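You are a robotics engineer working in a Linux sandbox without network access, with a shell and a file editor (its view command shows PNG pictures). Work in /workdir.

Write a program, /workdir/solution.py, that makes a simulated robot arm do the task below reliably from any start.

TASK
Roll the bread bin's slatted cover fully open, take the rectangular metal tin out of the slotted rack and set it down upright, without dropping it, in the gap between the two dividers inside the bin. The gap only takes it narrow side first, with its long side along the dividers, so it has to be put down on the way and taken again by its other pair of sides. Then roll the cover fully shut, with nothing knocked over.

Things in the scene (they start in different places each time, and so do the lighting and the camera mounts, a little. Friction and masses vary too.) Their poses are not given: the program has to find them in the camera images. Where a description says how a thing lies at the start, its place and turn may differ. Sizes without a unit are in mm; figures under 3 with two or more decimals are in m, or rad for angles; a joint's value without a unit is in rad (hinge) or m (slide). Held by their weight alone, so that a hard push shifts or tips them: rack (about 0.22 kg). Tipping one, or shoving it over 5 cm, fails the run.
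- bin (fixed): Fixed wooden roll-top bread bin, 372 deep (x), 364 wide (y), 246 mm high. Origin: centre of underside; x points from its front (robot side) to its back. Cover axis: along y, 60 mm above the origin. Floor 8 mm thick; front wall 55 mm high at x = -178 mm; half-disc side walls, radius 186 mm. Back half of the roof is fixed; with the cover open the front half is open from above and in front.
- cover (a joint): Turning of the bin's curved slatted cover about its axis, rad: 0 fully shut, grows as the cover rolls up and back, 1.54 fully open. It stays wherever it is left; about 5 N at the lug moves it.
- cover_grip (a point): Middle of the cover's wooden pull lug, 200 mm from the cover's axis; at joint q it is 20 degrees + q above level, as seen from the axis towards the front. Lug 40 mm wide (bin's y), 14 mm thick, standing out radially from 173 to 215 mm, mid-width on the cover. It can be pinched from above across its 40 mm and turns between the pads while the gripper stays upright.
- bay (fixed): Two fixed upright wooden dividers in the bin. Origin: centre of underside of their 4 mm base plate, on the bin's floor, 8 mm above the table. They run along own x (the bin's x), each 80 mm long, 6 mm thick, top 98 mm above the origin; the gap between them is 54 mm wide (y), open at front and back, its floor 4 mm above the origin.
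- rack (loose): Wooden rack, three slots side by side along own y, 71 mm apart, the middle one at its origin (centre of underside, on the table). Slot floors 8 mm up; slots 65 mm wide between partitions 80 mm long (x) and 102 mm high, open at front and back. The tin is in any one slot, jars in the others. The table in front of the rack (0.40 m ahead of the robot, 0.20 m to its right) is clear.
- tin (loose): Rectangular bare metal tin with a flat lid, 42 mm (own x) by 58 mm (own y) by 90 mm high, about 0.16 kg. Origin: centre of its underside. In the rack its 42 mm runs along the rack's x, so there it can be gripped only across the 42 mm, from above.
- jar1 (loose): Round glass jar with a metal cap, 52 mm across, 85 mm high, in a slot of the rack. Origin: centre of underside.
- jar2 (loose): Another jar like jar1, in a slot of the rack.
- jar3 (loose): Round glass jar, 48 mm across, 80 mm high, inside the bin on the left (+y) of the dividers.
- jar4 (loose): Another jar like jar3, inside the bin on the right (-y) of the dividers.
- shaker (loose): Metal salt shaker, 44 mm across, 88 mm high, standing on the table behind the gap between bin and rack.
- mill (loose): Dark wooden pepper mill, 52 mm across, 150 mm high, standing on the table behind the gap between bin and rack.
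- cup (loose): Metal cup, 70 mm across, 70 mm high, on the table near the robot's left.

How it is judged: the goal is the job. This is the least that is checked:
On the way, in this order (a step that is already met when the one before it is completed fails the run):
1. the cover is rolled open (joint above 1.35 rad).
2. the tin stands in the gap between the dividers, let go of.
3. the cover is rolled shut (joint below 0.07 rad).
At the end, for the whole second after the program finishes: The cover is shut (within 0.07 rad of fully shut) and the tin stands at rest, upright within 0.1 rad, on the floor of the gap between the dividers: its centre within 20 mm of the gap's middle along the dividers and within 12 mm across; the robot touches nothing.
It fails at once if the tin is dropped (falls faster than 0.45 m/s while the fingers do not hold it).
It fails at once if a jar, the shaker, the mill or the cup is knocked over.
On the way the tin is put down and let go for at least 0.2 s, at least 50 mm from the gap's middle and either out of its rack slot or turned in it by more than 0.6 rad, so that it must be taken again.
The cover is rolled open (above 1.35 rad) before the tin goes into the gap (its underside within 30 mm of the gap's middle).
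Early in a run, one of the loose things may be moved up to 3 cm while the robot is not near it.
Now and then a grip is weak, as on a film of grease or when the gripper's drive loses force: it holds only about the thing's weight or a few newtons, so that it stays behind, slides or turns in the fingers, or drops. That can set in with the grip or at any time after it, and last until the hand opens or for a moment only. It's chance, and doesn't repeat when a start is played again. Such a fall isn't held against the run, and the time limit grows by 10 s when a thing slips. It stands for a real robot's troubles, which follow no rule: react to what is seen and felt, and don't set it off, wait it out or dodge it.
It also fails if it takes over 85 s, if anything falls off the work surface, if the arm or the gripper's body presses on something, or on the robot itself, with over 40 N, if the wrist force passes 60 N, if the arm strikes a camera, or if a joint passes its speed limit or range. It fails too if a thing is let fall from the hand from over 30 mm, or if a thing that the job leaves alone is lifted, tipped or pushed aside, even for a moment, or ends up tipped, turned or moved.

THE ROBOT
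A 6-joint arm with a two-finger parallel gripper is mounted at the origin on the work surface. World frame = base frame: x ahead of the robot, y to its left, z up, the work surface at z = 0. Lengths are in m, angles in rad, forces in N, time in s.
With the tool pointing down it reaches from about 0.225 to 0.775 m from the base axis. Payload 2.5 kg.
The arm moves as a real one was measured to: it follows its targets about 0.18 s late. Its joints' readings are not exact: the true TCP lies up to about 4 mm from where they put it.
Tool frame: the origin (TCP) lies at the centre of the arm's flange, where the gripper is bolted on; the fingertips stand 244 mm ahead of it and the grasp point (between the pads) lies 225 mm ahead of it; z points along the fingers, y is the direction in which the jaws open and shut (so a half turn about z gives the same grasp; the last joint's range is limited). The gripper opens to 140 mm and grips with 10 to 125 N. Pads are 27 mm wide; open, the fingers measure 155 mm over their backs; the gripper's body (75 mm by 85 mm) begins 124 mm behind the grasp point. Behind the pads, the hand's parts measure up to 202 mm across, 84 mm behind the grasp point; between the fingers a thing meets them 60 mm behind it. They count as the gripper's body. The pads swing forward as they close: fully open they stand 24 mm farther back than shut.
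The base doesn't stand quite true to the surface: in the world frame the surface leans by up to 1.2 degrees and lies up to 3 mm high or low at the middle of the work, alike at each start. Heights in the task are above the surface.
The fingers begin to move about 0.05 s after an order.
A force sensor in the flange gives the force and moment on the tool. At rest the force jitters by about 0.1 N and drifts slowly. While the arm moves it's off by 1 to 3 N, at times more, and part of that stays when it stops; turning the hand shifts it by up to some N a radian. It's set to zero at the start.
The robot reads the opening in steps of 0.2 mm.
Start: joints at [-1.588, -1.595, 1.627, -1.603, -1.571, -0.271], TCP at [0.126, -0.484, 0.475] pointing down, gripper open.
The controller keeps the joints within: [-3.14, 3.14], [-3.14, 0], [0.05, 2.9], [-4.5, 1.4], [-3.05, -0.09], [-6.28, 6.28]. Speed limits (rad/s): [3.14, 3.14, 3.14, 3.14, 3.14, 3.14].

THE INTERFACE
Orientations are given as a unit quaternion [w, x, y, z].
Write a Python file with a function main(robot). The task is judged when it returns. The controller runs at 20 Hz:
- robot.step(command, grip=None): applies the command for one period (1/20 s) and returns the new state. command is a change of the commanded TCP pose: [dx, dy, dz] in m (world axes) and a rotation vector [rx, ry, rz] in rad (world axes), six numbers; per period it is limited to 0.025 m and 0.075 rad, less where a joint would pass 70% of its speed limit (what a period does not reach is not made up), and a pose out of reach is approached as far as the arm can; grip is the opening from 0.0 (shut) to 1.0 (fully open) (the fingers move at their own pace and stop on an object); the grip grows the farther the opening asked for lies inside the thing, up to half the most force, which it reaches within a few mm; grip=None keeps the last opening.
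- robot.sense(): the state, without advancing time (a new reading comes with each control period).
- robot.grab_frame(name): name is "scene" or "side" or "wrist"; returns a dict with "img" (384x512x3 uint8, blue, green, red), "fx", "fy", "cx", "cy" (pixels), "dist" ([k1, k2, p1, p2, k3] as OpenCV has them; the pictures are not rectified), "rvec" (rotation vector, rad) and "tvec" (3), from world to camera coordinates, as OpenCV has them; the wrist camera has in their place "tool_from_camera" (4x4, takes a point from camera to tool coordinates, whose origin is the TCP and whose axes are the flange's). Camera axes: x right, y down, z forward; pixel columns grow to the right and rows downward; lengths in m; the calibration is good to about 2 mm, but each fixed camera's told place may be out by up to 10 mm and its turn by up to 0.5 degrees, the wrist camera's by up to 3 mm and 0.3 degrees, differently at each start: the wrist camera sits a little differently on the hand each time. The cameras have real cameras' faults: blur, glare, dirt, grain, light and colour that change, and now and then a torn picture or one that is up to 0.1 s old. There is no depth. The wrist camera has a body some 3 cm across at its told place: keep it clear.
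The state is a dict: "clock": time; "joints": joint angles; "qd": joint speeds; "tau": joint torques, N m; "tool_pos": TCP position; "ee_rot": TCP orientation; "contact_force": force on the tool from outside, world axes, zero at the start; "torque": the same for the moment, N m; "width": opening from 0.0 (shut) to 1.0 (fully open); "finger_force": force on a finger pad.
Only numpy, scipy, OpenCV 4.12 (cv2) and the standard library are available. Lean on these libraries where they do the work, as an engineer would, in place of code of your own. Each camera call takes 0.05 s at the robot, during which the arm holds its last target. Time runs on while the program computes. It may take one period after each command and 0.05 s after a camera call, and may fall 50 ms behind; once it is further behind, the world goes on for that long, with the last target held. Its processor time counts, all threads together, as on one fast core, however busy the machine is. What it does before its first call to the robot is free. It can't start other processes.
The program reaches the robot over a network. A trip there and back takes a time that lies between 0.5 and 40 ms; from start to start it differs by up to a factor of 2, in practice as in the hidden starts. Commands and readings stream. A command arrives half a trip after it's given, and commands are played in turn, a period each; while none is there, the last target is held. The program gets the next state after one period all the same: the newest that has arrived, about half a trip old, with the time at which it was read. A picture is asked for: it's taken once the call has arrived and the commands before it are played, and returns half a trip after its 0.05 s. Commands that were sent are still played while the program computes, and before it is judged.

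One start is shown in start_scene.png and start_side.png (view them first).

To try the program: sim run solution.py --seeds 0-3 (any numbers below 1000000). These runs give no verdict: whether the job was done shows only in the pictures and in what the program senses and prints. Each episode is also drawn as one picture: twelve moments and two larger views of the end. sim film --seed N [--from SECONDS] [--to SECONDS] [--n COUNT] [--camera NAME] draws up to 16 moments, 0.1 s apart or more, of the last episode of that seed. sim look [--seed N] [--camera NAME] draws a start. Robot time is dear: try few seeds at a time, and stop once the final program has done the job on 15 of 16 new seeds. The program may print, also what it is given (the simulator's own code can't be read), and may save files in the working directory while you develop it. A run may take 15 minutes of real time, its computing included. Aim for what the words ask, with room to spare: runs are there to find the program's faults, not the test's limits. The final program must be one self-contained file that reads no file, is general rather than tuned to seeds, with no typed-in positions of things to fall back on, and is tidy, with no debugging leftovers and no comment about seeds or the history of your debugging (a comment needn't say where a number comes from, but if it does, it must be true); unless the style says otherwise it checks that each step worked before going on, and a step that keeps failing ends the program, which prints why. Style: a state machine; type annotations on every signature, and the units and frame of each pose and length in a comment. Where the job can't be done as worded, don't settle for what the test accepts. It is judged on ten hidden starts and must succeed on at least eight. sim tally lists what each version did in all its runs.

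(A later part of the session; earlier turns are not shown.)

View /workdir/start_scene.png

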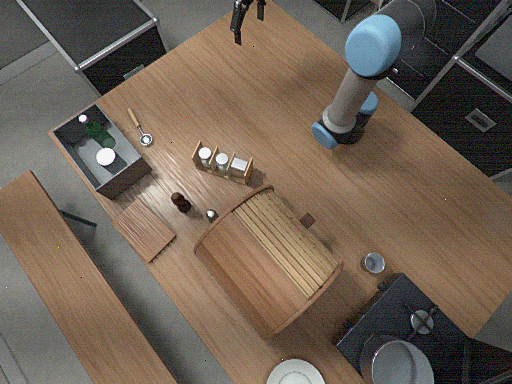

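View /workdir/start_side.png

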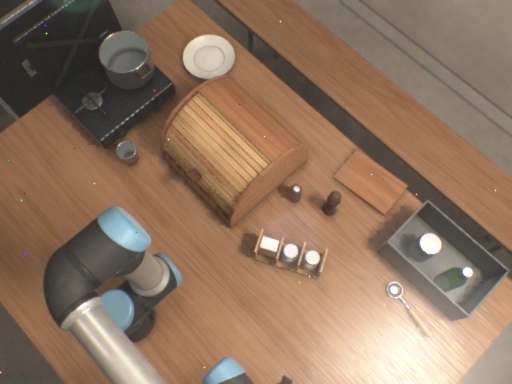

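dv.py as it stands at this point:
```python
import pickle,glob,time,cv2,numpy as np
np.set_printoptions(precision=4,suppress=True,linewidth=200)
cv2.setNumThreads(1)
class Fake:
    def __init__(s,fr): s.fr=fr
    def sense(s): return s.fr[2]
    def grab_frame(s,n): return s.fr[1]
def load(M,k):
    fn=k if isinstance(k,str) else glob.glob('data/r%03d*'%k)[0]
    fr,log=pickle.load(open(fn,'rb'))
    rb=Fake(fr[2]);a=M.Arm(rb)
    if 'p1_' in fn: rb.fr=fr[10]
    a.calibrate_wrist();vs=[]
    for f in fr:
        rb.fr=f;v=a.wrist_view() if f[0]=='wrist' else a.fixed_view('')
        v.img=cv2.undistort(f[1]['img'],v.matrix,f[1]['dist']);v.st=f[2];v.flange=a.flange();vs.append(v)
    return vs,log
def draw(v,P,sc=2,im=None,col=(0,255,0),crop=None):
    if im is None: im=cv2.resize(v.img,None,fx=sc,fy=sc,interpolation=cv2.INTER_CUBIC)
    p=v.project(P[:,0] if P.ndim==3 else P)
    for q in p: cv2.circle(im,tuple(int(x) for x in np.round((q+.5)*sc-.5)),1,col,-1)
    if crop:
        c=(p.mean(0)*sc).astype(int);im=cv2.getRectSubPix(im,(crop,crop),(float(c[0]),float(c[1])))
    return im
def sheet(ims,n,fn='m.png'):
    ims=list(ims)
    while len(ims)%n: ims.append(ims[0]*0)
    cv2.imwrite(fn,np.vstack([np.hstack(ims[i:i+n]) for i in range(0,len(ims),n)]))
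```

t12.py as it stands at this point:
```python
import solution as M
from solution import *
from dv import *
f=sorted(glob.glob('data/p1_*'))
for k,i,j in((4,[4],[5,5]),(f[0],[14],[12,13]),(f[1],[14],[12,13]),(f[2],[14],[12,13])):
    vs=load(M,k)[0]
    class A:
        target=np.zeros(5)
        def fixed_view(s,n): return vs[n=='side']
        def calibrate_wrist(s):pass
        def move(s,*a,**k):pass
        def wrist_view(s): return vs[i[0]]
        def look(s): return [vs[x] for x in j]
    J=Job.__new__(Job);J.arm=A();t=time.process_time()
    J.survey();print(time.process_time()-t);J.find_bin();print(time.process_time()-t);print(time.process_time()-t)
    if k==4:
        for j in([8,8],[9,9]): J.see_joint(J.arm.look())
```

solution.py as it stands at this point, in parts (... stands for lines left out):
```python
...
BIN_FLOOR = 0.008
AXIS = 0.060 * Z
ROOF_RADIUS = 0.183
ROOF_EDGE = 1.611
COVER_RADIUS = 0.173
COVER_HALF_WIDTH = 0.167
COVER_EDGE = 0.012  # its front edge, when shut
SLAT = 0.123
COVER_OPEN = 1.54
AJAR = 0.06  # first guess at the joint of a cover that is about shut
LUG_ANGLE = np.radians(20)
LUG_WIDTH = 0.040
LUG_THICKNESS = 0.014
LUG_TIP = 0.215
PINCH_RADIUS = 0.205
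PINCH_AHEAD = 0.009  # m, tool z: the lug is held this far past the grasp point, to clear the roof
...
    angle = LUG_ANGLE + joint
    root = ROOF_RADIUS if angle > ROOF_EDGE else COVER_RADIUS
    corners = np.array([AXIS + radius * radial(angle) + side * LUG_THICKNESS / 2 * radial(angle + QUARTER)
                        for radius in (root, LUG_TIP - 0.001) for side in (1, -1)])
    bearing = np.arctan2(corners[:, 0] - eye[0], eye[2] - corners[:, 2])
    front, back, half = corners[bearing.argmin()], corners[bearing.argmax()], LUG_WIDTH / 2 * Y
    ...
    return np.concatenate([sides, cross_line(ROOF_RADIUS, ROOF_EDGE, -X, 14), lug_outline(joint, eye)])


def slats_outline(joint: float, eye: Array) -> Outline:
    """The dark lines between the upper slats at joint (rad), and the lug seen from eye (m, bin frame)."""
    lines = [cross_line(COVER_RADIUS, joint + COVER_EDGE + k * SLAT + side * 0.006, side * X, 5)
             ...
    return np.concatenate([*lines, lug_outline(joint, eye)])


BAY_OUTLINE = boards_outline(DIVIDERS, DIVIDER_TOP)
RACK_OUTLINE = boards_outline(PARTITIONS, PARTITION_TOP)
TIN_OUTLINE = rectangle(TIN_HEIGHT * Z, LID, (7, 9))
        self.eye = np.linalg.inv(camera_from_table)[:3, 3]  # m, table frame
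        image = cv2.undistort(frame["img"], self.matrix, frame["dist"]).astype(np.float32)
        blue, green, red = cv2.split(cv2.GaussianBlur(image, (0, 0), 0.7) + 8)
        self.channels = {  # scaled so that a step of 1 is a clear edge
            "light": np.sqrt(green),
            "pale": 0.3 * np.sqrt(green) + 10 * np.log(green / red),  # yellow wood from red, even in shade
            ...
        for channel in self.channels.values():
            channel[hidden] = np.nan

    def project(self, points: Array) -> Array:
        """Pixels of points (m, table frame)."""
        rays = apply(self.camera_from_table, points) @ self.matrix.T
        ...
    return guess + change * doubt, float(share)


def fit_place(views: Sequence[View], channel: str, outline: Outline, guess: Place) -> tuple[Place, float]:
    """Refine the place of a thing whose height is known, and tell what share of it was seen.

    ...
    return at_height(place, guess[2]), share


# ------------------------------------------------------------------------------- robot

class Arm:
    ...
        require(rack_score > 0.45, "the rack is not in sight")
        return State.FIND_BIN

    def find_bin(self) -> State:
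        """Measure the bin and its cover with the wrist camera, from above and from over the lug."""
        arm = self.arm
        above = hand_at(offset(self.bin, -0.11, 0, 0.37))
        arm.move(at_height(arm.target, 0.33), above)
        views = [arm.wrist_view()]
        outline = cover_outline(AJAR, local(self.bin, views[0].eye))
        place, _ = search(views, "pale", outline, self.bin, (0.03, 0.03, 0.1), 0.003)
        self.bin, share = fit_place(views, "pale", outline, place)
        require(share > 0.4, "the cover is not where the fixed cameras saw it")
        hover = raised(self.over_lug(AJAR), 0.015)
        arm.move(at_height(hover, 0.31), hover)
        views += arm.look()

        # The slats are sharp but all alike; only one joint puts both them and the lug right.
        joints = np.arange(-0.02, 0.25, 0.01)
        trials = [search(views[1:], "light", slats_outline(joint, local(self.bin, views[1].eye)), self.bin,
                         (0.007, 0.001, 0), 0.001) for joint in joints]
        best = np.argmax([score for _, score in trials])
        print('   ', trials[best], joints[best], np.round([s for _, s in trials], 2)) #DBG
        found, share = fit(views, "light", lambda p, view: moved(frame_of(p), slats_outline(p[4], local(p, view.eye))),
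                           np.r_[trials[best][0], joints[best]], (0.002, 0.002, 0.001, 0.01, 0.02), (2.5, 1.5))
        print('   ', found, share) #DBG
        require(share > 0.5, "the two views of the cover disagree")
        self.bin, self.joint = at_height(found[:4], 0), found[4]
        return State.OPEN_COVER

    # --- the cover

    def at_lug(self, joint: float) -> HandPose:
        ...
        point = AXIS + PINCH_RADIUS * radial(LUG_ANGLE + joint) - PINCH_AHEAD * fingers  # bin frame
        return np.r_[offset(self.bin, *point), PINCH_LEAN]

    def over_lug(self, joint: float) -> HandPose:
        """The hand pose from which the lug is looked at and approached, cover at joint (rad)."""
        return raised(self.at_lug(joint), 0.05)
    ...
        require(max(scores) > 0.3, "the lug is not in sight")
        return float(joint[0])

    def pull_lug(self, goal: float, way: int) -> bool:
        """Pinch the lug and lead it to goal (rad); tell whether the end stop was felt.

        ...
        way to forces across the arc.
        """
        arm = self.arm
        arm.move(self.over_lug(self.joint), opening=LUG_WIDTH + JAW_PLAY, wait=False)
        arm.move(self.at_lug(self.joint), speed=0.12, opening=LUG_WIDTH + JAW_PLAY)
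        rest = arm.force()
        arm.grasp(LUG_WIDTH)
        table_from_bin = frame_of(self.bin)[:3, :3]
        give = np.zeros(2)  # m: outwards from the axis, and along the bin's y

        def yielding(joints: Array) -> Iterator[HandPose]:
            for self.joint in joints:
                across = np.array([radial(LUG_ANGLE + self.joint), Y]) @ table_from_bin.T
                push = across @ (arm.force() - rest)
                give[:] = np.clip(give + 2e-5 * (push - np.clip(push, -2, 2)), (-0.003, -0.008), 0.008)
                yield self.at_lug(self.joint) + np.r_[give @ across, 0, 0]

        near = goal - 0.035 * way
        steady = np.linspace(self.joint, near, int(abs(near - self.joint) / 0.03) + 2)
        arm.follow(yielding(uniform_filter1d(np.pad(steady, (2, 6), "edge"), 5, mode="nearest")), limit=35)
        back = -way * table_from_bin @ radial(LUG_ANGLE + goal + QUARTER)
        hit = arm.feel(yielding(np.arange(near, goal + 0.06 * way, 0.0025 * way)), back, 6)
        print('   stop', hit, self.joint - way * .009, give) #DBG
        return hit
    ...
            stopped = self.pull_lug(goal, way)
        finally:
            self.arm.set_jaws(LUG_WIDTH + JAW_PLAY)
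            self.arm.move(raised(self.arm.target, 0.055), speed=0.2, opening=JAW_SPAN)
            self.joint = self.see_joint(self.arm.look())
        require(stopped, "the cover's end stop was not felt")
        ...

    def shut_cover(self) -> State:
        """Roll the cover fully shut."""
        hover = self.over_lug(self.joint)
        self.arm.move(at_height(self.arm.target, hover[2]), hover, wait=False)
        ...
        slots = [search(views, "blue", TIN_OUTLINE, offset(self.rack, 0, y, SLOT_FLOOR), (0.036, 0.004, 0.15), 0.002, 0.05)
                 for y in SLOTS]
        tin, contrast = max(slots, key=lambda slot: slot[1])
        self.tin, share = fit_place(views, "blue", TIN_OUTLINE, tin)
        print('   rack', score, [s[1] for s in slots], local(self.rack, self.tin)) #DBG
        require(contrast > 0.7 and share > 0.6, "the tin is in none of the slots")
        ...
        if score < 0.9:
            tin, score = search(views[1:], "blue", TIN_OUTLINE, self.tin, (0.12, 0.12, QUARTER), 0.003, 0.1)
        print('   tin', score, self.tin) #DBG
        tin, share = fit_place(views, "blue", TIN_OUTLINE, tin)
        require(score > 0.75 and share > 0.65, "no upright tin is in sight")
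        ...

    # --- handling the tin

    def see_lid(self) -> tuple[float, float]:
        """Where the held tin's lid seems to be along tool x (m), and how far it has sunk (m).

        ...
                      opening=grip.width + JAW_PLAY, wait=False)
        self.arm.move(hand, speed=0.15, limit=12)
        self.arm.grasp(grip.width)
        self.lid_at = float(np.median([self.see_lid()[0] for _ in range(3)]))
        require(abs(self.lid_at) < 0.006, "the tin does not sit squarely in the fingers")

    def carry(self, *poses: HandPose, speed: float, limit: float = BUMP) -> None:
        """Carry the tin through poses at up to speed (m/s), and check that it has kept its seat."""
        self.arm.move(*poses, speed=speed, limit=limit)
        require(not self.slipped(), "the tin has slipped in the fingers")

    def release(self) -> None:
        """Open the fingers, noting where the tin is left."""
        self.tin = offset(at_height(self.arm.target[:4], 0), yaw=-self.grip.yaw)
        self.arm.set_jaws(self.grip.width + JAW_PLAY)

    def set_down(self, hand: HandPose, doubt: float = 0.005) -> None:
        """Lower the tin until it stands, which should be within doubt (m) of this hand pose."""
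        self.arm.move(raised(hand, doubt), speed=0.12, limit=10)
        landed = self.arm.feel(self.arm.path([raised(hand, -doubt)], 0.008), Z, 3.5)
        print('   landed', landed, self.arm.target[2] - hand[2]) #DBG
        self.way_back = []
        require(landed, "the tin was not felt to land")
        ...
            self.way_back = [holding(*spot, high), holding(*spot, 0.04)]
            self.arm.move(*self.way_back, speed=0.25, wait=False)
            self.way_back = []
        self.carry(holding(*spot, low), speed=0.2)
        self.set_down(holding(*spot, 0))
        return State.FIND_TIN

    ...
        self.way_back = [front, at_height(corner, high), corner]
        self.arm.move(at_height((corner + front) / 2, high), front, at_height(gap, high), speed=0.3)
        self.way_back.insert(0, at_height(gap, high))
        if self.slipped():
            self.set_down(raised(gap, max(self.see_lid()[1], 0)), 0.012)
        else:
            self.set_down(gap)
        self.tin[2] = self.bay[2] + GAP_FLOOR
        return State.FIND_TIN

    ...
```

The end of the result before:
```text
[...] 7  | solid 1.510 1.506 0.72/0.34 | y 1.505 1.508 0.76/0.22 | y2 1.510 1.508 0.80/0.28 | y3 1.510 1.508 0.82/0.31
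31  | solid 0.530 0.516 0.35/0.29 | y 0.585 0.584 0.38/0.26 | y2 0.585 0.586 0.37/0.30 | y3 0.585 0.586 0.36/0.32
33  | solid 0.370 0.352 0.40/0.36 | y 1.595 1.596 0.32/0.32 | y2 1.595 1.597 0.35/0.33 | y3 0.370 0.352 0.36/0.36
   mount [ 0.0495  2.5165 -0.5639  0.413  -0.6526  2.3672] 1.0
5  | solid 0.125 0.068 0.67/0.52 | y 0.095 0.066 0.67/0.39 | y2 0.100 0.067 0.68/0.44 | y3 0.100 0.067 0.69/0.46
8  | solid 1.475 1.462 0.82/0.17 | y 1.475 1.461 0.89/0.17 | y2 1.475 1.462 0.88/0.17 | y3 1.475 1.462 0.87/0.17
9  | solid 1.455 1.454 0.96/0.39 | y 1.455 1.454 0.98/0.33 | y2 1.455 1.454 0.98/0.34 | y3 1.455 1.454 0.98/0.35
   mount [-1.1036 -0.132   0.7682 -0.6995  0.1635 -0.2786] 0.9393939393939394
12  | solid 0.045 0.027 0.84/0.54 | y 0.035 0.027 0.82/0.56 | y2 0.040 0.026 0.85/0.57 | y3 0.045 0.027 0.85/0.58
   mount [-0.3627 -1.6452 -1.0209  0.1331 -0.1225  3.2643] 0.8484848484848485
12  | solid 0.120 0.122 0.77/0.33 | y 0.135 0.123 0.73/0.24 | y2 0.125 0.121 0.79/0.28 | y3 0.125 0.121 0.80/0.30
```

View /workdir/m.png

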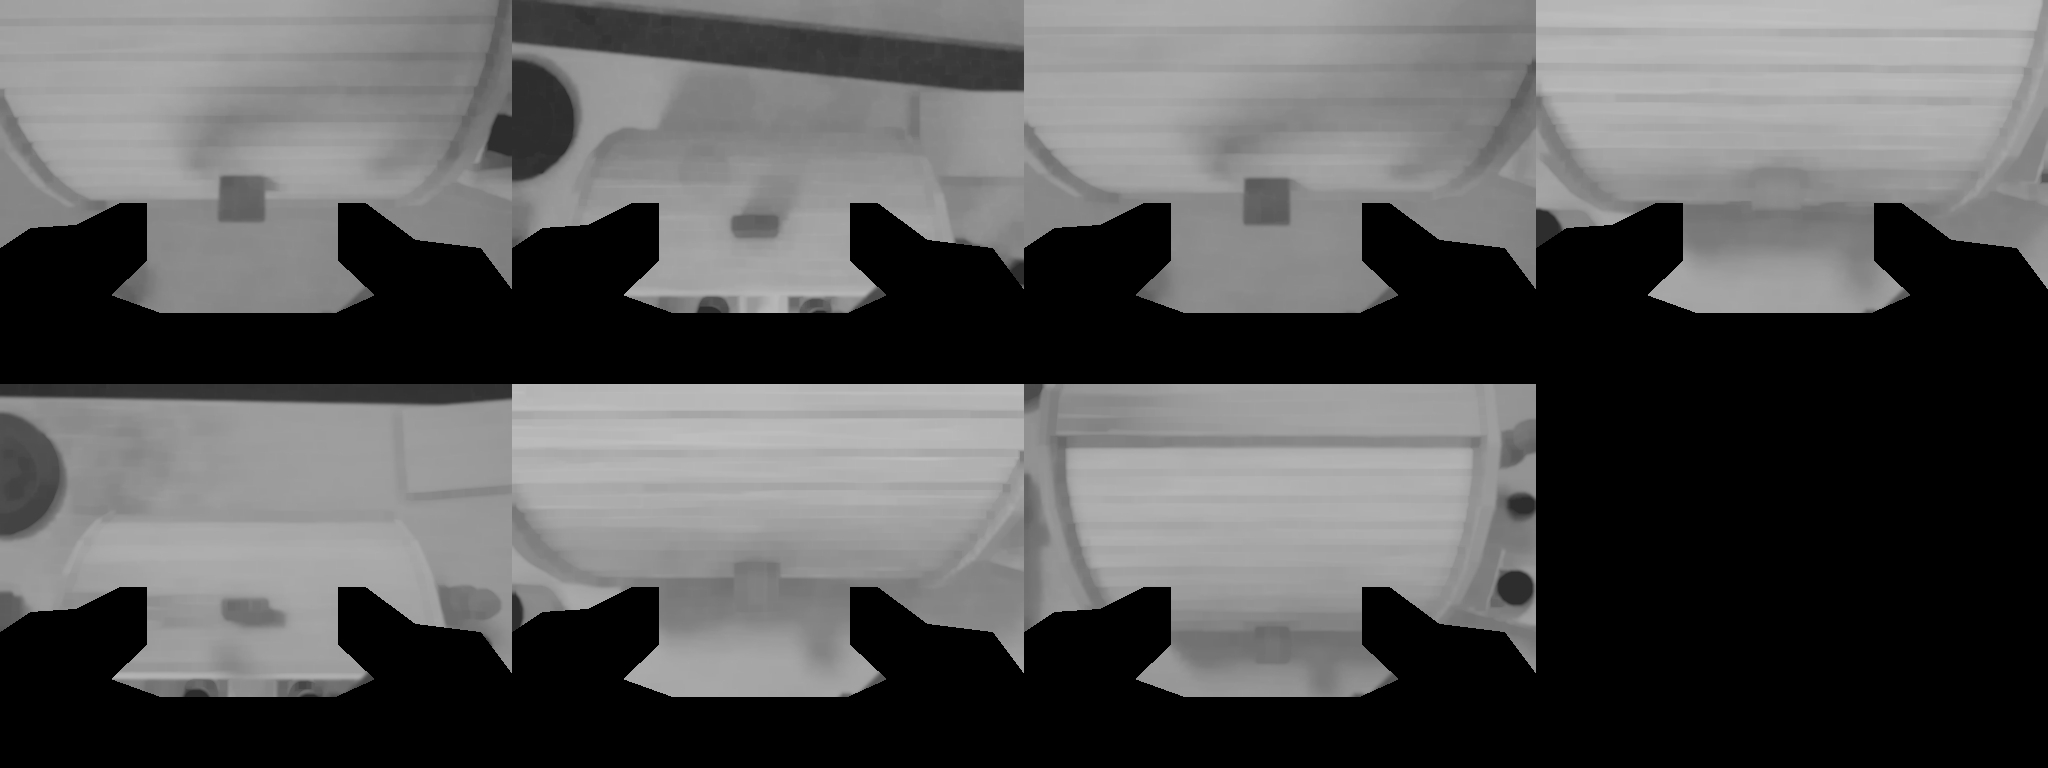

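```bash
cd /workdir; cat > t15.py <<'E'
import solution as M
from solution import *
from dv import *
f=sorted(glob.glob('data/p1_*'));ims=[]
for k,b,I in((8,[0.6785,0.1242,0,0.1171],(5,7,-1)),(9,[.5981,.1339,0,.029],(5,7,31,33)),(4,[.6292,.2258,0,-.0877],(5,8,9)),(f[0],[.6462,.1369,0,-.0885],(8,10)),(f[1],[0.6785,0.1242,0,0.1171],(8,)),(f[2],[.6537,.1823,0,-.041],(8,10))):
    vs,log=load(M,k);b=np.array(b)
    for i in I:
        v=vs[i];B,G,R=cv2.split(cv2.GaussianBlur(v.img.astype(np.float32),(0,0),.7)+8);n=0*v.channels['light']
        cl=lambda x:cv2.morphologyEx(x,cv2.MORPH_CLOSE,np.ones((7,7)))
        v.channels['y']=np.sqrt(cl(np.maximum(R+G-2*B,0)+8))+n
        v.channels['pc']=cl(.3*np.sqrt(G)+10*np.log(G/R))+n
        tr=np.arange(-.1,1.6,.005);o=''
        for ch in('y','pale','pc'):
            mod=lambda p,v:moved(frame_of(b),np.r_[lug_outline(p[0],local(b,v.eye)),cross_line(.173,p[0]+.012,X,16)])
            s=np.array([v.contrast(ch,mod([q],v),.0035,np.zeros((1,3)))[0] for q in tr])
            j=s.argmax();q,sh=fit([v],ch,mod,tr[[j]],[.03],(5,3))
            o+=' | %s %.3f %.3f %.2f/%.2f'%(ch,tr[j],q[0],s[j],s[abs(tr-tr[j])>.12].max())
        print(i,o)
for k in(7,8,9):
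    vs,log=load(M,k)
    for i,v in enumerate(vs):
        w=v.st['width']*140
        if v.st['finger_force']>24.9 and w>40.5:
            g=NARROW_GRIP if w<50 else WIDE_GRIP;tool=v.flange@transform(GRASP_REACH*Z)@transform((0,0,0),np.pi*X)
            lid=moved(transform(-g.height*Z,-g.yaw*Z),TIN_OUTLINE);o=''
            def mod(p,_):
                e=lid.copy();e[:,0]-=p[2]*e[:,2];return moved(tool@transform((p[0],p[1],0)),e)
            for ch in('blue','grey'):
                p,sh=fit([v],ch,mod,np.zeros(3),(.004,.001,.001),(5,3,1.5));o+=' %s %s %.2f'%(ch,(p*1e3).round(1),sh)
            print(k,i,round(w),o)
E
python3 t15.py
```

```text
   mount [-2.8837  1.8138 -1.1327 -0.1724 -1.4094 -3.7088] 1.0
5  | y 0.105 0.118 0.86/0.43 | pale 0.100 0.111 0.77/0.50 | pc 0.080 0.106 0.58/0.37
7  | y 1.535 1.528 0.86/0.08 | pale 1.430 1.440 0.25/0.24 | pc 1.140 1.142 0.23/0.18
-1  | y -0.025 -0.058 0.80/0.40 | pale 0.720 0.702 0.58/0.41 | pc -0.005 -0.062 0.35/0.28
   mount [-0.7651  0.7172 -2.7726 -0.0094 -1.0817 -2.7578] 1.0
5  | y 0.605 0.593 0.34/0.28 | pale 0.185 0.218 0.55/0.48 | pc 0.185 0.213 0.50/0.32
7  | y 1.505 1.508 0.76/0.22 | pale 1.520 1.509 0.60/0.24 | pc 1.505 1.505 0.42/0.25
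31  | y 0.585 0.584 0.38/0.26 | pale 0.575 0.558 0.70/0.48 | pc 0.525 0.515 0.28/0.23
33  | y 1.595 1.596 0.32/0.32 | pale 1.445 1.431 0.48/0.47 | pc 1.225 1.241 0.25/0.24
   mount [ 0.0495  2.5165 -0.5639  0.413  -0.6526  2.3672] 1.0
5  | y 0.095 0.066 0.67/0.39 | pale 0.075 0.065 0.57/0.44 | pc 0.095 0.066 0.53/0.30
8  | y 1.475 1.461 0.89/0.17 | pale 1.475 1.461 0.22/0.21 | pc 1.300 1.311 0.16/0.16
9  | y 1.455 1.454 0.98/0.33 | pale 1.460 1.454 0.47/0.35 | pc 1.460 1.453 0.49/0.37
   mount [-1.1036 -0.132   0.7682 -0.6995  0.1635 -0.2786] 0.9393939393939394
8  | y 0.045 0.029 0.84/0.42 | pale 0.020 0.022 0.85/0.63 | pc 0.010 0.023 0.70/0.50
10  | y 0.040 0.022 0.73/0.23 | pale -0.005 -0.008 0.75/0.45 | pc 0.025 0.023 0.67/0.22
   mount [-3.024   2.4072 -1.1861  0.6909 -1.0877 -3.7456] 0.9848484848484849
8  | y 0.135 0.140 0.83/0.27 | pale 0.120 0.127 0.81/0.55 | pc 0.155 0.142 0.65/0.33
   mount [-0.3627 -1.6452 -1.0209  0.1331 -0.1225  3.2643] 0.8484848484848485
8  | y 0.140 0.135 0.75/0.24 | pale 0.140 0.123 0.94/0.42 | pc 0.145 0.127 0.71/0.30
10  | y 0.125 0.134 0.62/0.07 | pale 0.125 0.139 0.72/0.14 | pc 0.125 0.137 0.70/0.11
   mount [-2.8837  1.8138 -1.1327 -0.1724 -1.4094 -3.7088] 1.0
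7 13 41  blue [-0.6 -0.4 -0.2] 0.94 grey [-0.6 -0.3  0.9] 0.66
7 14 41  blue [-0.7 -0.5 -0.1] 0.84 grey [-0.3 -0.5  1.1] 0.66
7 15 41  blue [-0.7 -0.5 -0.3] 0.88 grey [-0.2 -0.7  0.9] 0.56
7 18 57  blue [ 1.9 -0.1 -0.6] 0.91 grey [ 2.2 -0.2  0.8] 0.62
7 19 57  blue [ 1.8 -0.1 -0.5] 0.94 grey [ 2.2 -0.1  0.8] 0.66
7 20 57  blue [ 2.2 -0.4 -0.4] 0.88 grey [2.2 0.  0.8] 0.38
   mount [-2.8837  1.8138 -1.1327 -0.1724 -1.4094 -3.7088] 1.0
8 13 41  blue [-3.2 -0.5 -0.2] 0.84 grey [-3.1 -0.6  1. ] 0.66
8 14 41  blue [-3.2 -0.5 -0.2] 0.81 grey [-3.1 -0.8  0.9] 0.62
8 15 41  blue [-3.2 -0.5 -0.2] 0.81 grey [-3.2 -0.5  0.9] 0.62
8 16 41  blue [-3.4 -0.5  0. ] 0.78 grey [-2.8 -0.6  1.4] 0.62
8 17 41  blue [-3.4 -0.6 -0.1] 0.78 grey [-2.8 -0.9  1. ] 0.62
8 20 57  blue [ 0.3 -0.  -0.7] 0.88 grey [ 1.1 -0.5  0.8] 0.62
8 21 57  blue [ 0.3 -0.  -0.7] 0.88 grey [ 1.1 -0.3  0.8] 0.62
8 22 57  blue [ 0.3 -0.  -0.7] 0.88 grey [1.  0.2 0.9] 0.62
8 23 57  blue [ 0.3 -0.1 -0.7] 0.84 grey [ 1.1 -0.5  0.8] 0.62
8 24 57  blue [ 0.8 -0.5 -0.5] 1.00 grey [ 1.2 -0.3  0.6] 0.62
8 25 57  blue [ 1.1 -0.4 -0.4] 0.84 grey [ 1.  -0.2  0.9] 0.38
   mount [-0.7651  0.7172 -2.7726 -0.0094 -1.0817 -2.7578] 1.0
9 13 41  blue [ 0.9 -0.1 -0.5] 0.97 grey [ 0.8 -0.2  0.7] 0.59
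9 14 41  blue [ 0.9 -0.1 -0.5] 0.97 grey [ 0.8 -0.2  0.7] 0.66
9 15 41  blue [ 0.9 -0.1 -0.6] 1.00 grey [ 0.8 -0.3  0.7] 0.62
9 16 41  blue [ 0.9 -0.1 -0.5] 0.84 grey [ 1.3 -0.3  1.1] 0.56
9 17 41  blue [ 1.8 -0.  -0.8] 0.97 grey [ 2.3 -0.1  0.8] 0.59
9 20 57  blue [ 1.7 -0.2 -0.9] 0.91 grey [ 2.2 -0.4  0.4] 0.62
9 21 57  blue [ 1.7 -0.2 -0.9] 0.91 grey [ 2.1 -0.4  0.4] 0.62
9 22 57  blue [ 1.7 -0.2 -0.9] 0.91 grey [ 2.1 -0.4  0.4] 0.62
9 23 57  blue [ 1.7 -0.2 -0.9] 0.94 grey [ 2.  -0.6  0.5] 0.62
9 24 57  blue [ 1.4  0.  -0.6] 0.97 grey [ 1.8 -0.1  0.7] 0.62
9 25 57  blue [ 1.   0.1 -0.5] 0.97 grey [1.5 0.  1. ] 0.34
9 26 57  blue [ 1.   0.1 -0.5] 0.97 grey [1.5 0.  0.9] 0.34
9 27 57  blue [ 1.   0.1 -0.5] 0.97 grey [1.5 0.  1. ] 0.38
```

```bash
cd /workdir; cat > t17.py <<'E'
import solution as M
from solution import *
from dv import *
for k,b,q0,I in((8,[0.676,0.1242,0,0.1171],.13,{4:None,5:None,7:1.54,9:1.54,-1:0}),(9,[.595,.1339,0,.029],.22,{4:None,5:None,7:1.54,9:1.54,31:0,33:0})):
    vs,log=load(M,k);V=[]
    for i,q in I.items():
        v=vs[i];v.q=q;v.i=i;V.append(v)
    def mod(p,v):
        q=p[4] if v.q is None else v.q;E=[lug_outline(q,local(p,v.eye))]
        if q<1: E+=[cross_line(p[8],q+p[5]+k*p[7]+s*.006,s*X,5) for k in range(6,11) for s in(1,-1)]
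        else: E+=[cross_line(p[8],q+p[6],X,20)]
        return moved(frame_of(p),np.concatenate(E))
    p=np.r_[b,q0,.012,.0,.123,.173]
    p,sh=fit(V,'light',mod,p,(.005,.003,.003,.01,.03,.03,.03,.001,.001),(5,4,3,2,1.5));print(p,sh)
    for v in V: print(v.i,fit([v],'light',lambda d,v:mod(p+np.r_[d,np.zeros(7)],v),np.zeros(2),(.003,.003)))
    print(fit(V[:1],'pale',lambda r,v:moved(frame_of(p),cross_line(.183,r[0],-X,20)),np.array([1.611]),[.05],(5,3)))
    print(fit_place(V[:1],'pale',cover_outline(p[4],local(p,V[0].eye)),p[:4]))
    if k==9: sheet([draw(v,mod(p,v))[:640] for v in V],2)
E
python3 t17.py
```

View /workdir/m.png

```text
   mount [-2.8837  1.8138 -1.1327 -0.1724 -1.4094 -3.7088] 1.0
[ 0.6765  0.1234 -0.001   0.1155  0.153  -0.0146 -0.0016  0.1237  0.1732] 0.7948717948717948
4 (array([-0.0003, -0.0006]), 0.8717948717948718)
5 (array([0.0001, 0.0003]), 0.717948717948718)
7 (array([ 0.0003, -0.0016]), 0.6041666666666666)
9 (array([-0.0002, -0.0003]), 0.6041666666666666)
-1 (array([0.    , 0.0002]), 0.7564102564102564)
(array([1.5997]), 1.0)
   fit [ 0.6745  0.1228 -0.0003  0.117 ] 0.0007079569836532199 0.8181818181818182
(array([ 0.6745,  0.1228, -0.001 ,  0.117 ]), 0.8181818181818182)
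   mount [-0.7651  0.7172 -2.7726 -0.0094 -1.0817 -2.7578] 1.0
[ 0.5926  0.133  -0.0009  0.0267  0.2332  0.0241  0.0007  0.123   0.1723] 0.6923076923076923
4 (array([-0.    , -0.0008]), 0.717948717948718)
5 (array([0.0001, 0.0005]), 0.44871794871794873)
7 (array([-0.0001, -0.0008]), 0.7916666666666666)
9 (array([-0.0001,  0.    ]), 0.6041666666666666)
31 (array([0.    , 0.0003]), 0.2948717948717949)
33 (array([-0.0001, -0.0003]), 0.38461538461538464)
(array([1.5971]), 1.0)
   fit [ 0.5903  0.1332 -0.0013  0.0299] -0.0003929099996798006 0.5151515151515151
(array([ 0.5903,  0.1332, -0.0009,  0.0299]), 0.5151515151515151)
```

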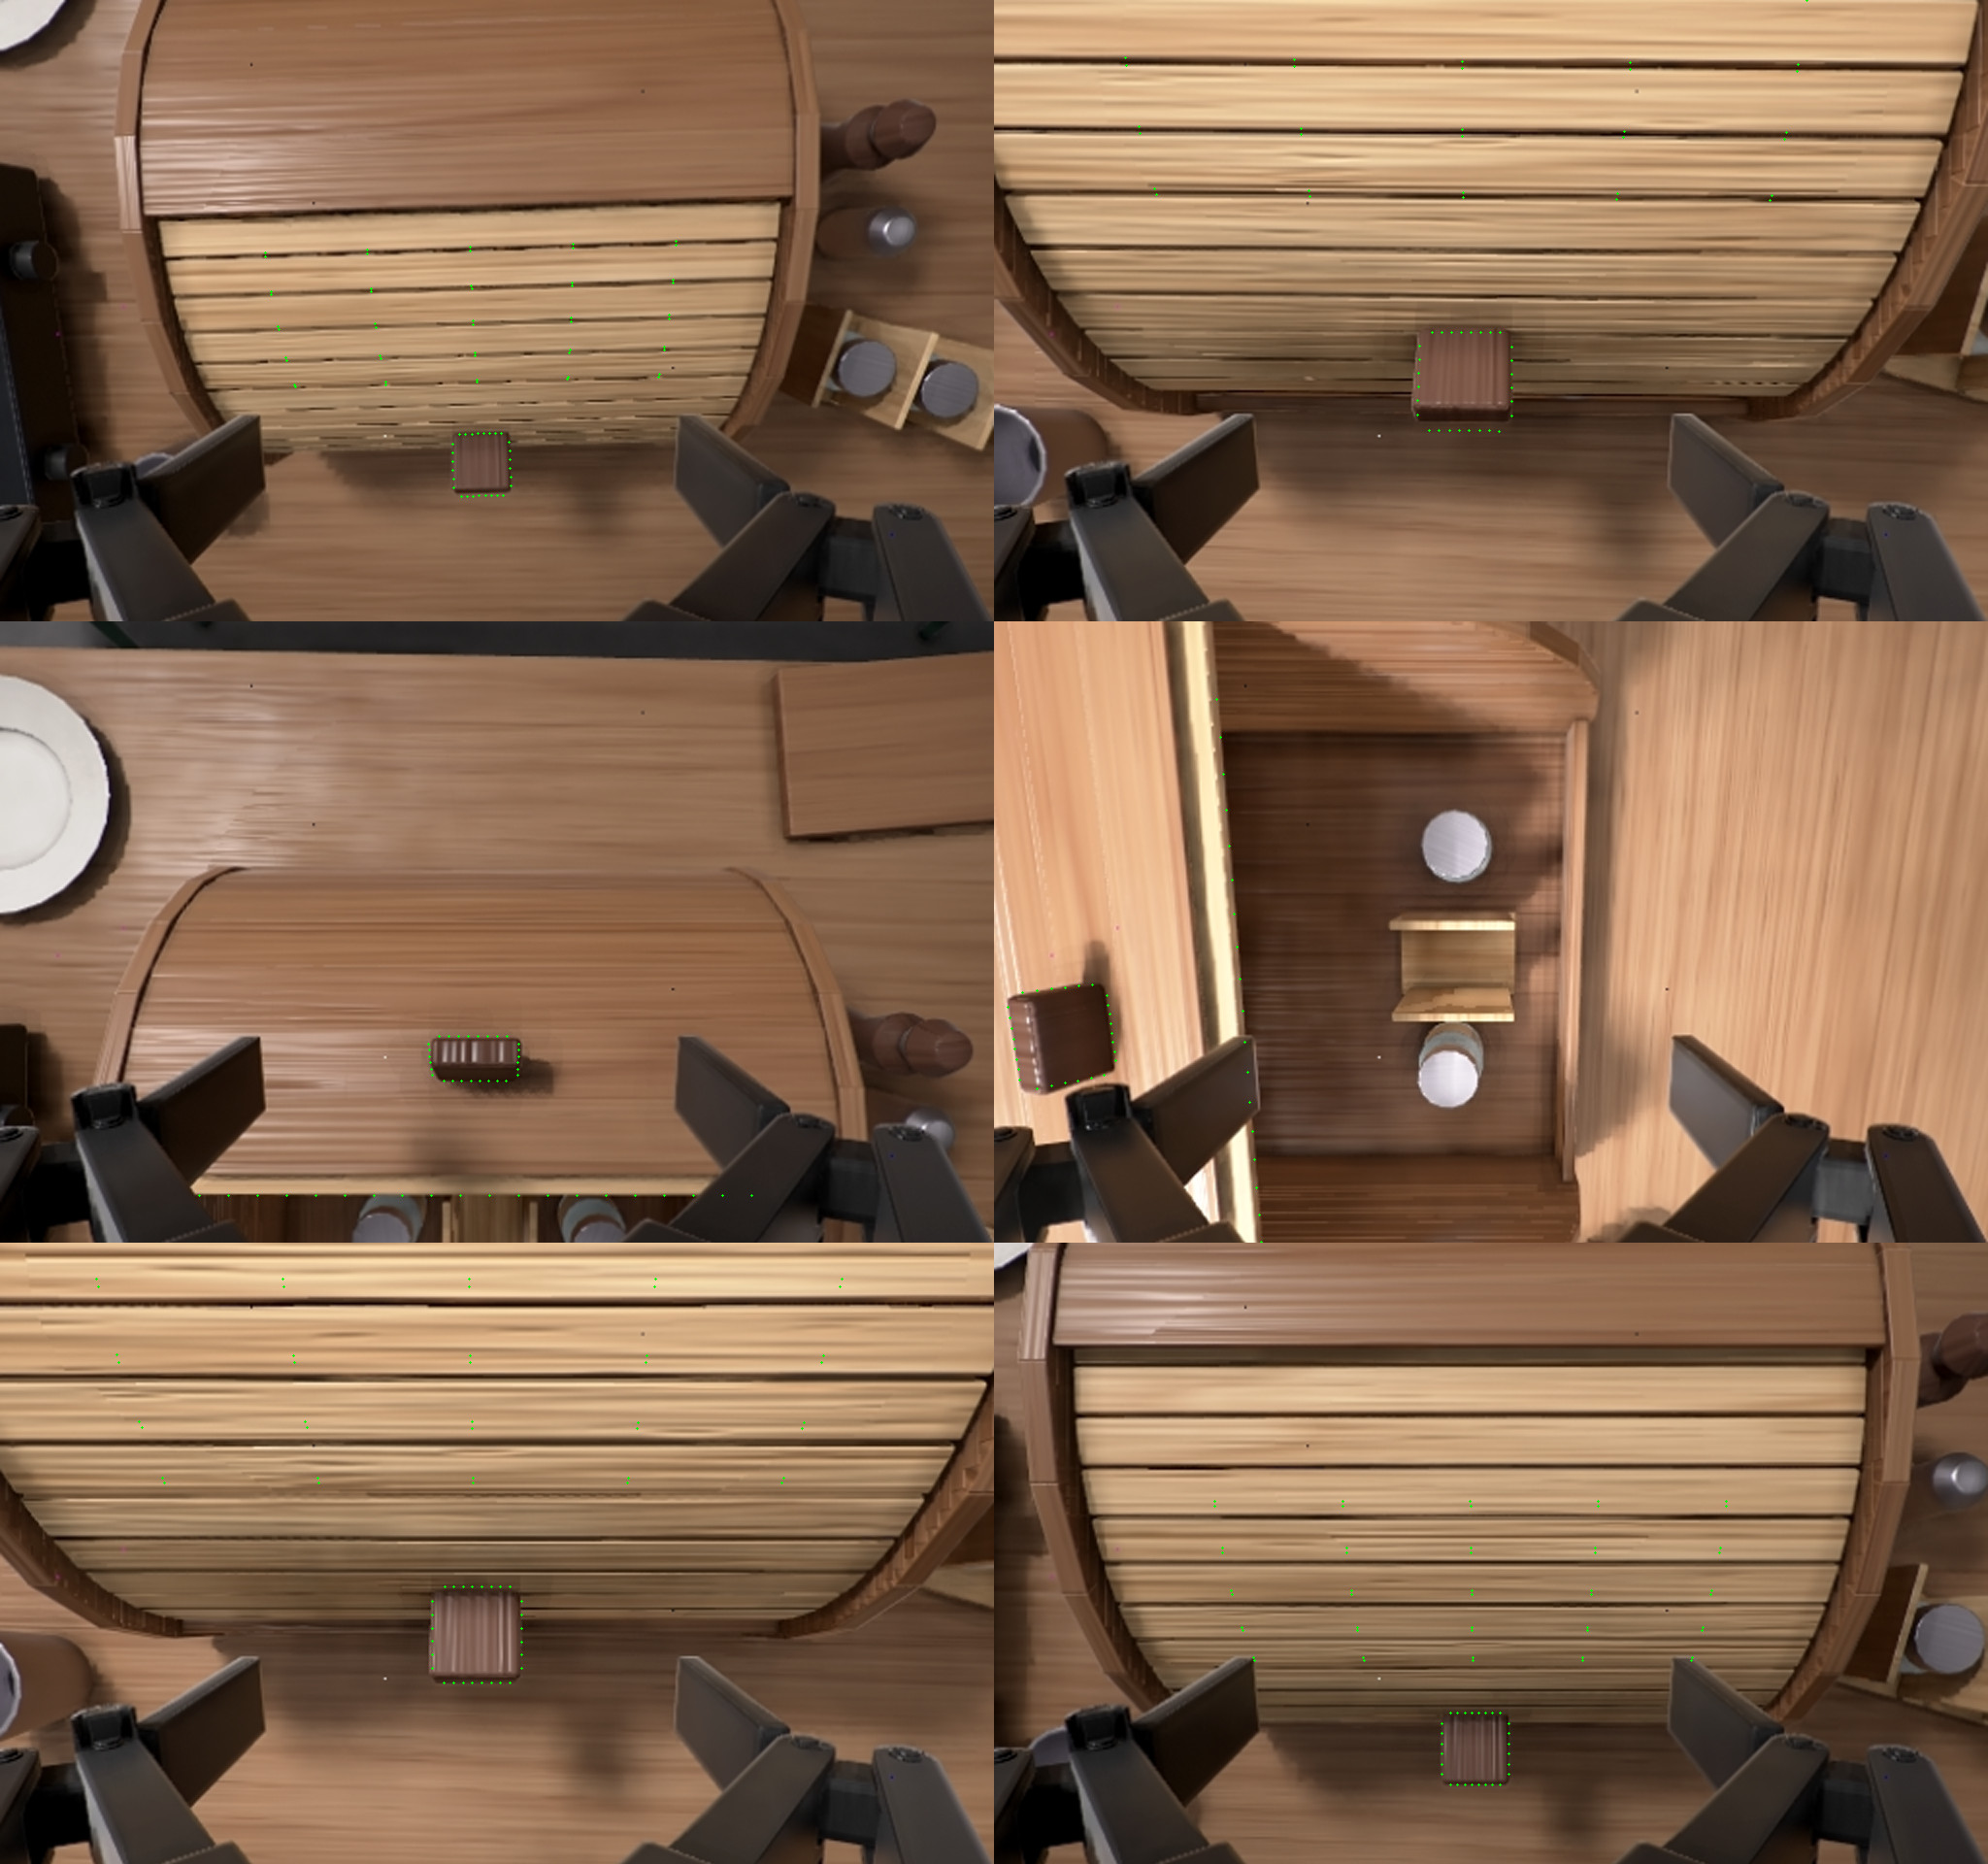

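```bash
cd /workdir; python3 - <<'E'
s=open('solution.py').read()
def rep(a,b):
    global s
    assert a in s,a
    s=s.replace(a,b)
def between(a,b,t):
    global s
    i=s.index(a);j=s.index(b,i);s=s[:i]+t+s[j:]
rep("ROOF_EDGE = 1.611","ROOF_EDGE = 1.600")
rep("COVER_EDGE = 0.012  # its front edge, when shut\nSLAT = 0.123\n","")
rep("AJAR = 0.06  # first guess at the joint of a cover that is about shut","AJAR = 0.15  # first guess at the joint of a cover that is about shut")
rep("LUG_TIP = 0.215","LUG_TIP = 0.213  # as its rounded end shows")
rep("(root, LUG_TIP - 0.001)","(root, LUG_TIP)")
between("def slats_outline","BAY_OUTLINE =","")
between("        self.channels = {","    def project",'''        solid = np.ones((7, 7))  # closing with this wipes out the lines between the slats
        self.channels = {  # scaled so that a step of 1 is a clear edge
            "light": np.sqrt(green),
            # the cover from the redder wood round it, even in shade
            "pale": cv2.morphologyEx(0.3 * np.sqrt(green) + 10 * np.log(green / red), cv2.MORPH_CLOSE, solid),
            # any other wood from the lug, even in glare
            "warm": np.sqrt(cv2.morphologyEx(np.maximum(red + green - 2 * blue, 0) + 8, cv2.MORPH_CLOSE, solid)),
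            "blue": np.sqrt(blue),  # a metal lid from wood and from its own sides
            "grey": 5 * np.log(blue / red)}  # any metal from wood

    def hide(self, polygon: Array) -> None:
        """Leave a part of the picture (pixels) out of all measurements."""
        hidden = cv2.fillPoly(np.zeros(self.channels["light"].shape, np.uint8), [polygon], 1) > 0
        for channel in self.channels.values():
            channel[hidden] = np.nan

''')
between("def fit_place","# ------------------------------------------------------------------------------- robot",'''def fit_place(views: Sequence[View], channel: str, outline: Outline, guess: Place,
              height_doubt: float = 0.003, reaches: Sequence[float] = (3, 2, 1.5)) -> tuple[Place, float]:
    """Refine the place of a thing whose height is known, and tell what share of it was seen.

    Its apparent height may be out by height_doubt (m), which takes up the error in the
    camera's scale, and its bright parts may look swollen.
    """
    def model(p: Array, _: View) -> Outline:
        swollen = outline.copy()
        swollen[:, 0] -= p[4] * outline[:, 2]
        return moved(frame_of(p), swollen)

    found, share = fit(views, channel, model, np.r_[guess, 0], (0.004, 0.004, height_doubt, 0.05, 0.0007), reaches)
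    print('   fit', found, round(found[2] - guess[2], 4), round(share, 2)) #DBG
    return at_height(found[:4], guess[2]), share


def fit_tin(views: Sequence[View], guess: Place) -> tuple[Place, float]:
    """Refine the place of the upright tin, whose lid is too small to tell its distance by."""
    return fit_place(views, "blue", TIN_OUTLINE, guess, 1e-5, (4, 2.5, 1.5))


''')
rep('fit_place(views, "blue", TIN_OUTLINE, tin)','fit_tin(views, tin)')
between("    def find_bin(","    # --- the cover",'''    def find_bin(self) -> State:
        """Measure the bin and its cover with the wrist camera, from above and from in front."""
        arm = self.arm
        arm.move(at_height(arm.target, 0.33), hand_at(offset(self.bin, -0.13, 0, 0.37)))
        views = arm.look()
        outline = cover_outline(AJAR, local(self.bin, views[0].eye))
        place, _ = search(views, "pale", outline, self.bin, (0.036, 0.036, 0.12), 0.003)

        def model(p: Array, view: View) -> Outline:
            return moved(frame_of(p), cover_outline(p[4], local(p, view.eye)))

        found, share = fit(views, "pale", model, np.r_[place, AJAR], (0.005, 0.005, 0.002, 0.03, 0.1), (5, 3, 2))
        print('   ', place, _, found, share) #DBG
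        require(share > 0.4, "the cover is not where the fixed cameras saw it")
        self.bin, self.joint = at_height(found[:4], 0), AJAR
        arm.move(at_height(self.before_lug(), 0.30), self.before_lug())
        views += arm.look()
        found[4] = self.see_joint(views[2:])
        found, share = fit(views, "pale", model, found, (0.002, 0.002, 0.002, 0.01, 0.02), (3, 2))
        print('   ', found, share) #DBG
        require(share > 0.4, "the two views of the cover disagree")
        self.bin, self.joint = at_height(found[:4], 0), found[4]
        return State.OPEN_COVER

''')
between("    def over_lug(","    def pull_lug",'''    def over_lug(self) -> HandPose:
        """The hand pose from which the lug is approached."""
        return raised(self.at_lug(self.joint), 0.05)

    def before_lug(self) -> HandPose:
        """The hand pose from which the lug is seen against the cover or the roof."""
        return np.r_[offset(self.over_lug()[:4], -0.09 * np.cos(self.joint)), PINCH_LEAN]

    def see_joint(self, views: Sequence[View]) -> float:
        """The cover's joint (rad), near the last one known, from its lug and its front edge."""
        def model(p: Array, view: View) -> Outline:
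            edge = cross_line(COVER_RADIUS, p[0], X, 16)
            return moved(frame_of(self.bin), np.concatenate([edge, lug_outline(p[0], local(self.bin, view.eye))]))

        joints = np.arange(max(self.joint - 0.35, -0.06), min(self.joint + 0.35, COVER_OPEN + 0.06), 0.01)
        channels = ("warm", "pale")
        scores = np.array([[views[-1].contrast(channel, model([joint], views[-1]), 0.0035, np.zeros((1, 3)))[0]
                            for channel in channels] for joint in joints])
        best = scores.sum(axis=1).argmax()
        joint, share = fit(views, channels[scores[best].argmax()], model, joints[[best]], [0.03], (5, 3))
        print('   joint', joints[best], joint, scores[best], share) #DBG
        require(scores[best].max() > 0.35, "the lug is not in sight")
        return float(joint[0])

''')
rep("self.over_lug(self.joint)","self.over_lug()")
rep('''        give = np.zeros(2)  # m: outwards from the axis, and along the bin's y
''','''        give = np.zeros(2)  # m: outwards from the axis, and along the bin's y
        # Pinched end on, the lug turns about its tip: this far (m, bin frame) from the pinch.
        start, pivot = radial(LUG_ANGLE + self.joint), (LUG_TIP - PINCH_RADIUS) * np.sin(self.joint) ** 2
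''')
rep('''                yield self.at_lug(self.joint) + np.r_[give @ across, 0, 0]''','''                shift = give @ across + pivot * (across[0] - table_from_bin @ start)
                yield self.at_lug(self.joint) + np.r_[shift, 0, 0]''')
rep("0.0025 * way)), back, 6)","0.0022 * way)), back, 5)")
rep("self.arm.move(raised(self.arm.target, 0.055), speed=0.2, opening=JAW_SPAN)","self.arm.move(raised(self.arm.target, 0.04), self.before_lug(), speed=0.25, opening=JAW_SPAN)")
between("    def see_lid(","    def pick(",'''    def see_lid(self) -> float:
        """Where the held tin's lid seems to be along tool x (m); infinite if it is not seen.

        The camera sees the lid at a slant, so this changes whether the tin turns or sinks.
        """
        views = [self.arm.wrist_view()]
        hand = offset(self.arm.pose()[:4], z=-self.grip.height)
        lid = moved(transform((0, 0, 0), -self.grip.yaw * Z), TIN_OUTLINE)
        seen, score = search(views, "blue", lid, hand, (0.024, 0, 0), 0.002)
        seen, share = fit_place(views, "blue", lid, seen, 1e-5, (5, 3, 1.5))
        print('   lid', local(hand, seen), score, share) #DBG
        return local(hand, seen)[0] if score > 0.4 else np.inf

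    def slip(self) -> float:
        """How far the lid seems to have moved (m, tool x); a second picture must confirm a slip."""
        shift = self.see_lid() - self.lid_at
        return shift if abs(shift) < SLIP else min(shift, self.see_lid() - self.lid_at, key=abs)

''')
rep("self.see_lid()[0] for","self.see_lid() for")
between("    def carry(","    def release(",'''    def carry(self, *poses: HandPose, speed: float, limit: float = BUMP) -> float:
        """Carry the tin through poses at up to speed (m/s); return its slip, which must be small."""
        self.arm.move(*poses, speed=speed, limit=limit)
        slip = self.slip()
        require(abs(slip) < SLIP, "the tin has slipped in the fingers")
        return slip

''')
between("    def set_down(","        print('   landed",'''    def set_down(self, hand: HandPose, slip: float) -> None:
        """Lower the tin until it stands: at this hand pose, or higher after a slip (m, tool x)."""
        self.arm.move(raised(hand, 0.004 + SINK_PER_SLIP * np.clip(slip, 0, 0.012)), speed=0.12, limit=10)
        landed = self.arm.feel(self.arm.path([raised(hand, -0.005)], 0.008), Z, 3.5)
''')
rep('''        self.carry(holding(*spot, low), speed=0.2)
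        self.set_down(holding(*spot, 0))''','''        self.set_down(holding(*spot, 0), self.carry(holding(*spot, low), speed=0.2))''')
between("        if self.slipped():","        self.tin[2] = self.bay",'''        self.set_down(gap, self.slip())
''')
rep("LID = (","SLIP = 0.002  # a held lid that seems to move this far has slipped\nSINK_PER_SLIP = 3.3  # how far the tin has sunk, per m that its lid seems to move\nLID = (")
open('solution.py','w').write(s)
E
cat > t12.py <<'E'
import solution as M
from solution import *
from dv import *
f=sorted(glob.glob('data/p1_*'))
for k,L in((4,[[4,4],[5,5]]),(8,[[4,4],[5,6]]),(9,[[4,4],[5,6]]),(f[0],[[14,15],[8,9]]),(f[1],[[14,15],[8,9]]),(f[2],[[14,15],[8,9]])):
    vs=load(M,k)[0]
    class A:
        target=np.zeros(5)
        def fixed_view(s,n): return vs[n=='side']
        def calibrate_wrist(s):pass
        def move(s,*a,**k):pass
        def look(s): return [vs[x] for x in L.pop(0)]
    J=Job.__new__(Job);J.arm=A();t=time.process_time()
    try: J.survey();J.find_bin();print(time.process_time()-t)
    except StepFailed as e: print(e)
E
OPENBLAS_NUM_THREADS=1 python3 t12.py
```

```text
   mount [ 0.0495  2.5165 -0.5639  0.413  -0.6526  2.3672] 1.0
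    [ 0.62   0.232  0.    -0.1  ] 0.6999648809432983 [ 0.572 -0.184  0.     0.2  ] 0.7959747910499573
    [ 0.6254  0.2254  0.     -0.08  ] 0.69005286693573 [ 0.6279  0.2254 -0.0012 -0.084   0.0618] 0.8181818181818182
   joint 0.11000000000000004 [0.0784] [0.6544 0.5472] 0.5227272727272727
    [ 0.6278  0.2259 -0.0001 -0.0856  0.082 ] 0.7424242424242424
0.734950357
   mount [-2.8837  1.8138 -1.1327 -0.1724 -1.4094 -3.7088] 1.0
    [0.676 0.12  0.    0.1  ] 0.7067821025848389 [ 0.588 -0.248  0.    -0.2  ] 0.7686729431152344
    [0.6787 0.1233 0.     0.12  ] 0.8007816076278687 [ 0.6764  0.1229 -0.0008  0.1164  0.1294] 0.8333333333333334
   joint 0.16000000000000003 [0.142] [0.8669 0.6224] 0.7045454545454546
    [0.6762 0.123  0.0002 0.1145 0.1343] 0.7575757575757576
0.5733772720000001
   mount [-0.7651  0.7172 -2.7726 -0.0094 -1.0817 -2.7578] 1.0
    [0.596 0.128 0.    0.   ] 0.5911741256713867 [ 0.468 -0.248  0.    -0.3  ] 0.9120817184448242
    [0.596 0.134 0.    0.1  ] 0.41775840520858765 [ 0.5906  0.1335 -0.0024  0.0372  0.2767] 0.6818181818181818
   joint 0.2700000000000001 [0.2783] [0.3655 0.5575] 0.5
    [ 0.5908  0.1333 -0.0017  0.0311  0.2765] 0.6212121212121212
0.57169698
   mount [-1.1036 -0.132   0.7682 -0.6995  0.1635 -0.2786] 0.9393939393939394
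    [ 0.628  0.136  0.    -0.1  ] 0.7190252542495728 [ 0.58 -0.2   0.   -0.1 ] 0.8976051807403564
    [ 0.6432  0.1375  0.     -0.08  ] 0.7529260516166687 [ 0.6417  0.1369 -0.0026 -0.0852  0.0714] 0.7575757575757576
   joint 0.09000000000000002 [0.0737] [0.7911 0.6542] 0.5454545454545454
    [ 0.6417  0.1369 -0.0027 -0.0872  0.0708] 0.7121212121212122
0.5667386040000002
   mount [-3.024   2.4072 -1.1861  0.6909 -1.0877 -3.7456] 0.9848484848484849
    [0.676 0.12  0.    0.1  ] 0.7067821025848389 [ 0.588 -0.248  0.    -0.2  ] 0.7686729431152344
    [0.6787 0.1233 0.     0.12  ] 0.8327304720878601 [ 0.6766  0.1229 -0.0008  0.1169  0.1354] 0.8484848484848485
   joint 0.15000000000000005 [0.1567] [0.7862 0.6366] 0.4090909090909091
    [ 0.6766  0.1229 -0.0006  0.1157  0.1555] 0.8333333333333334
0.5409470059999997
   mount [-0.3627 -1.6452 -1.0209  0.1331 -0.1225  3.2643] 0.8484848484848485
    [ 0.644  0.184  0.    -0.05 ] 0.7895615100860596 [ 0.532 -0.2    0.     0.   ] 0.8732126951217651
    [ 0.6498  0.1807  0.     -0.05  ] 0.8737505674362183 [ 0.6507  0.1822 -0.0016 -0.0374  0.1284] 0.9090909090909091
   joint 0.17000000000000004 [0.1544] [0.7258 0.7538] 0.8409090909090909
    [ 0.6506  0.1823 -0.0016 -0.0375  0.1537] 0.8939393939393939
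0.5507229349999996
```

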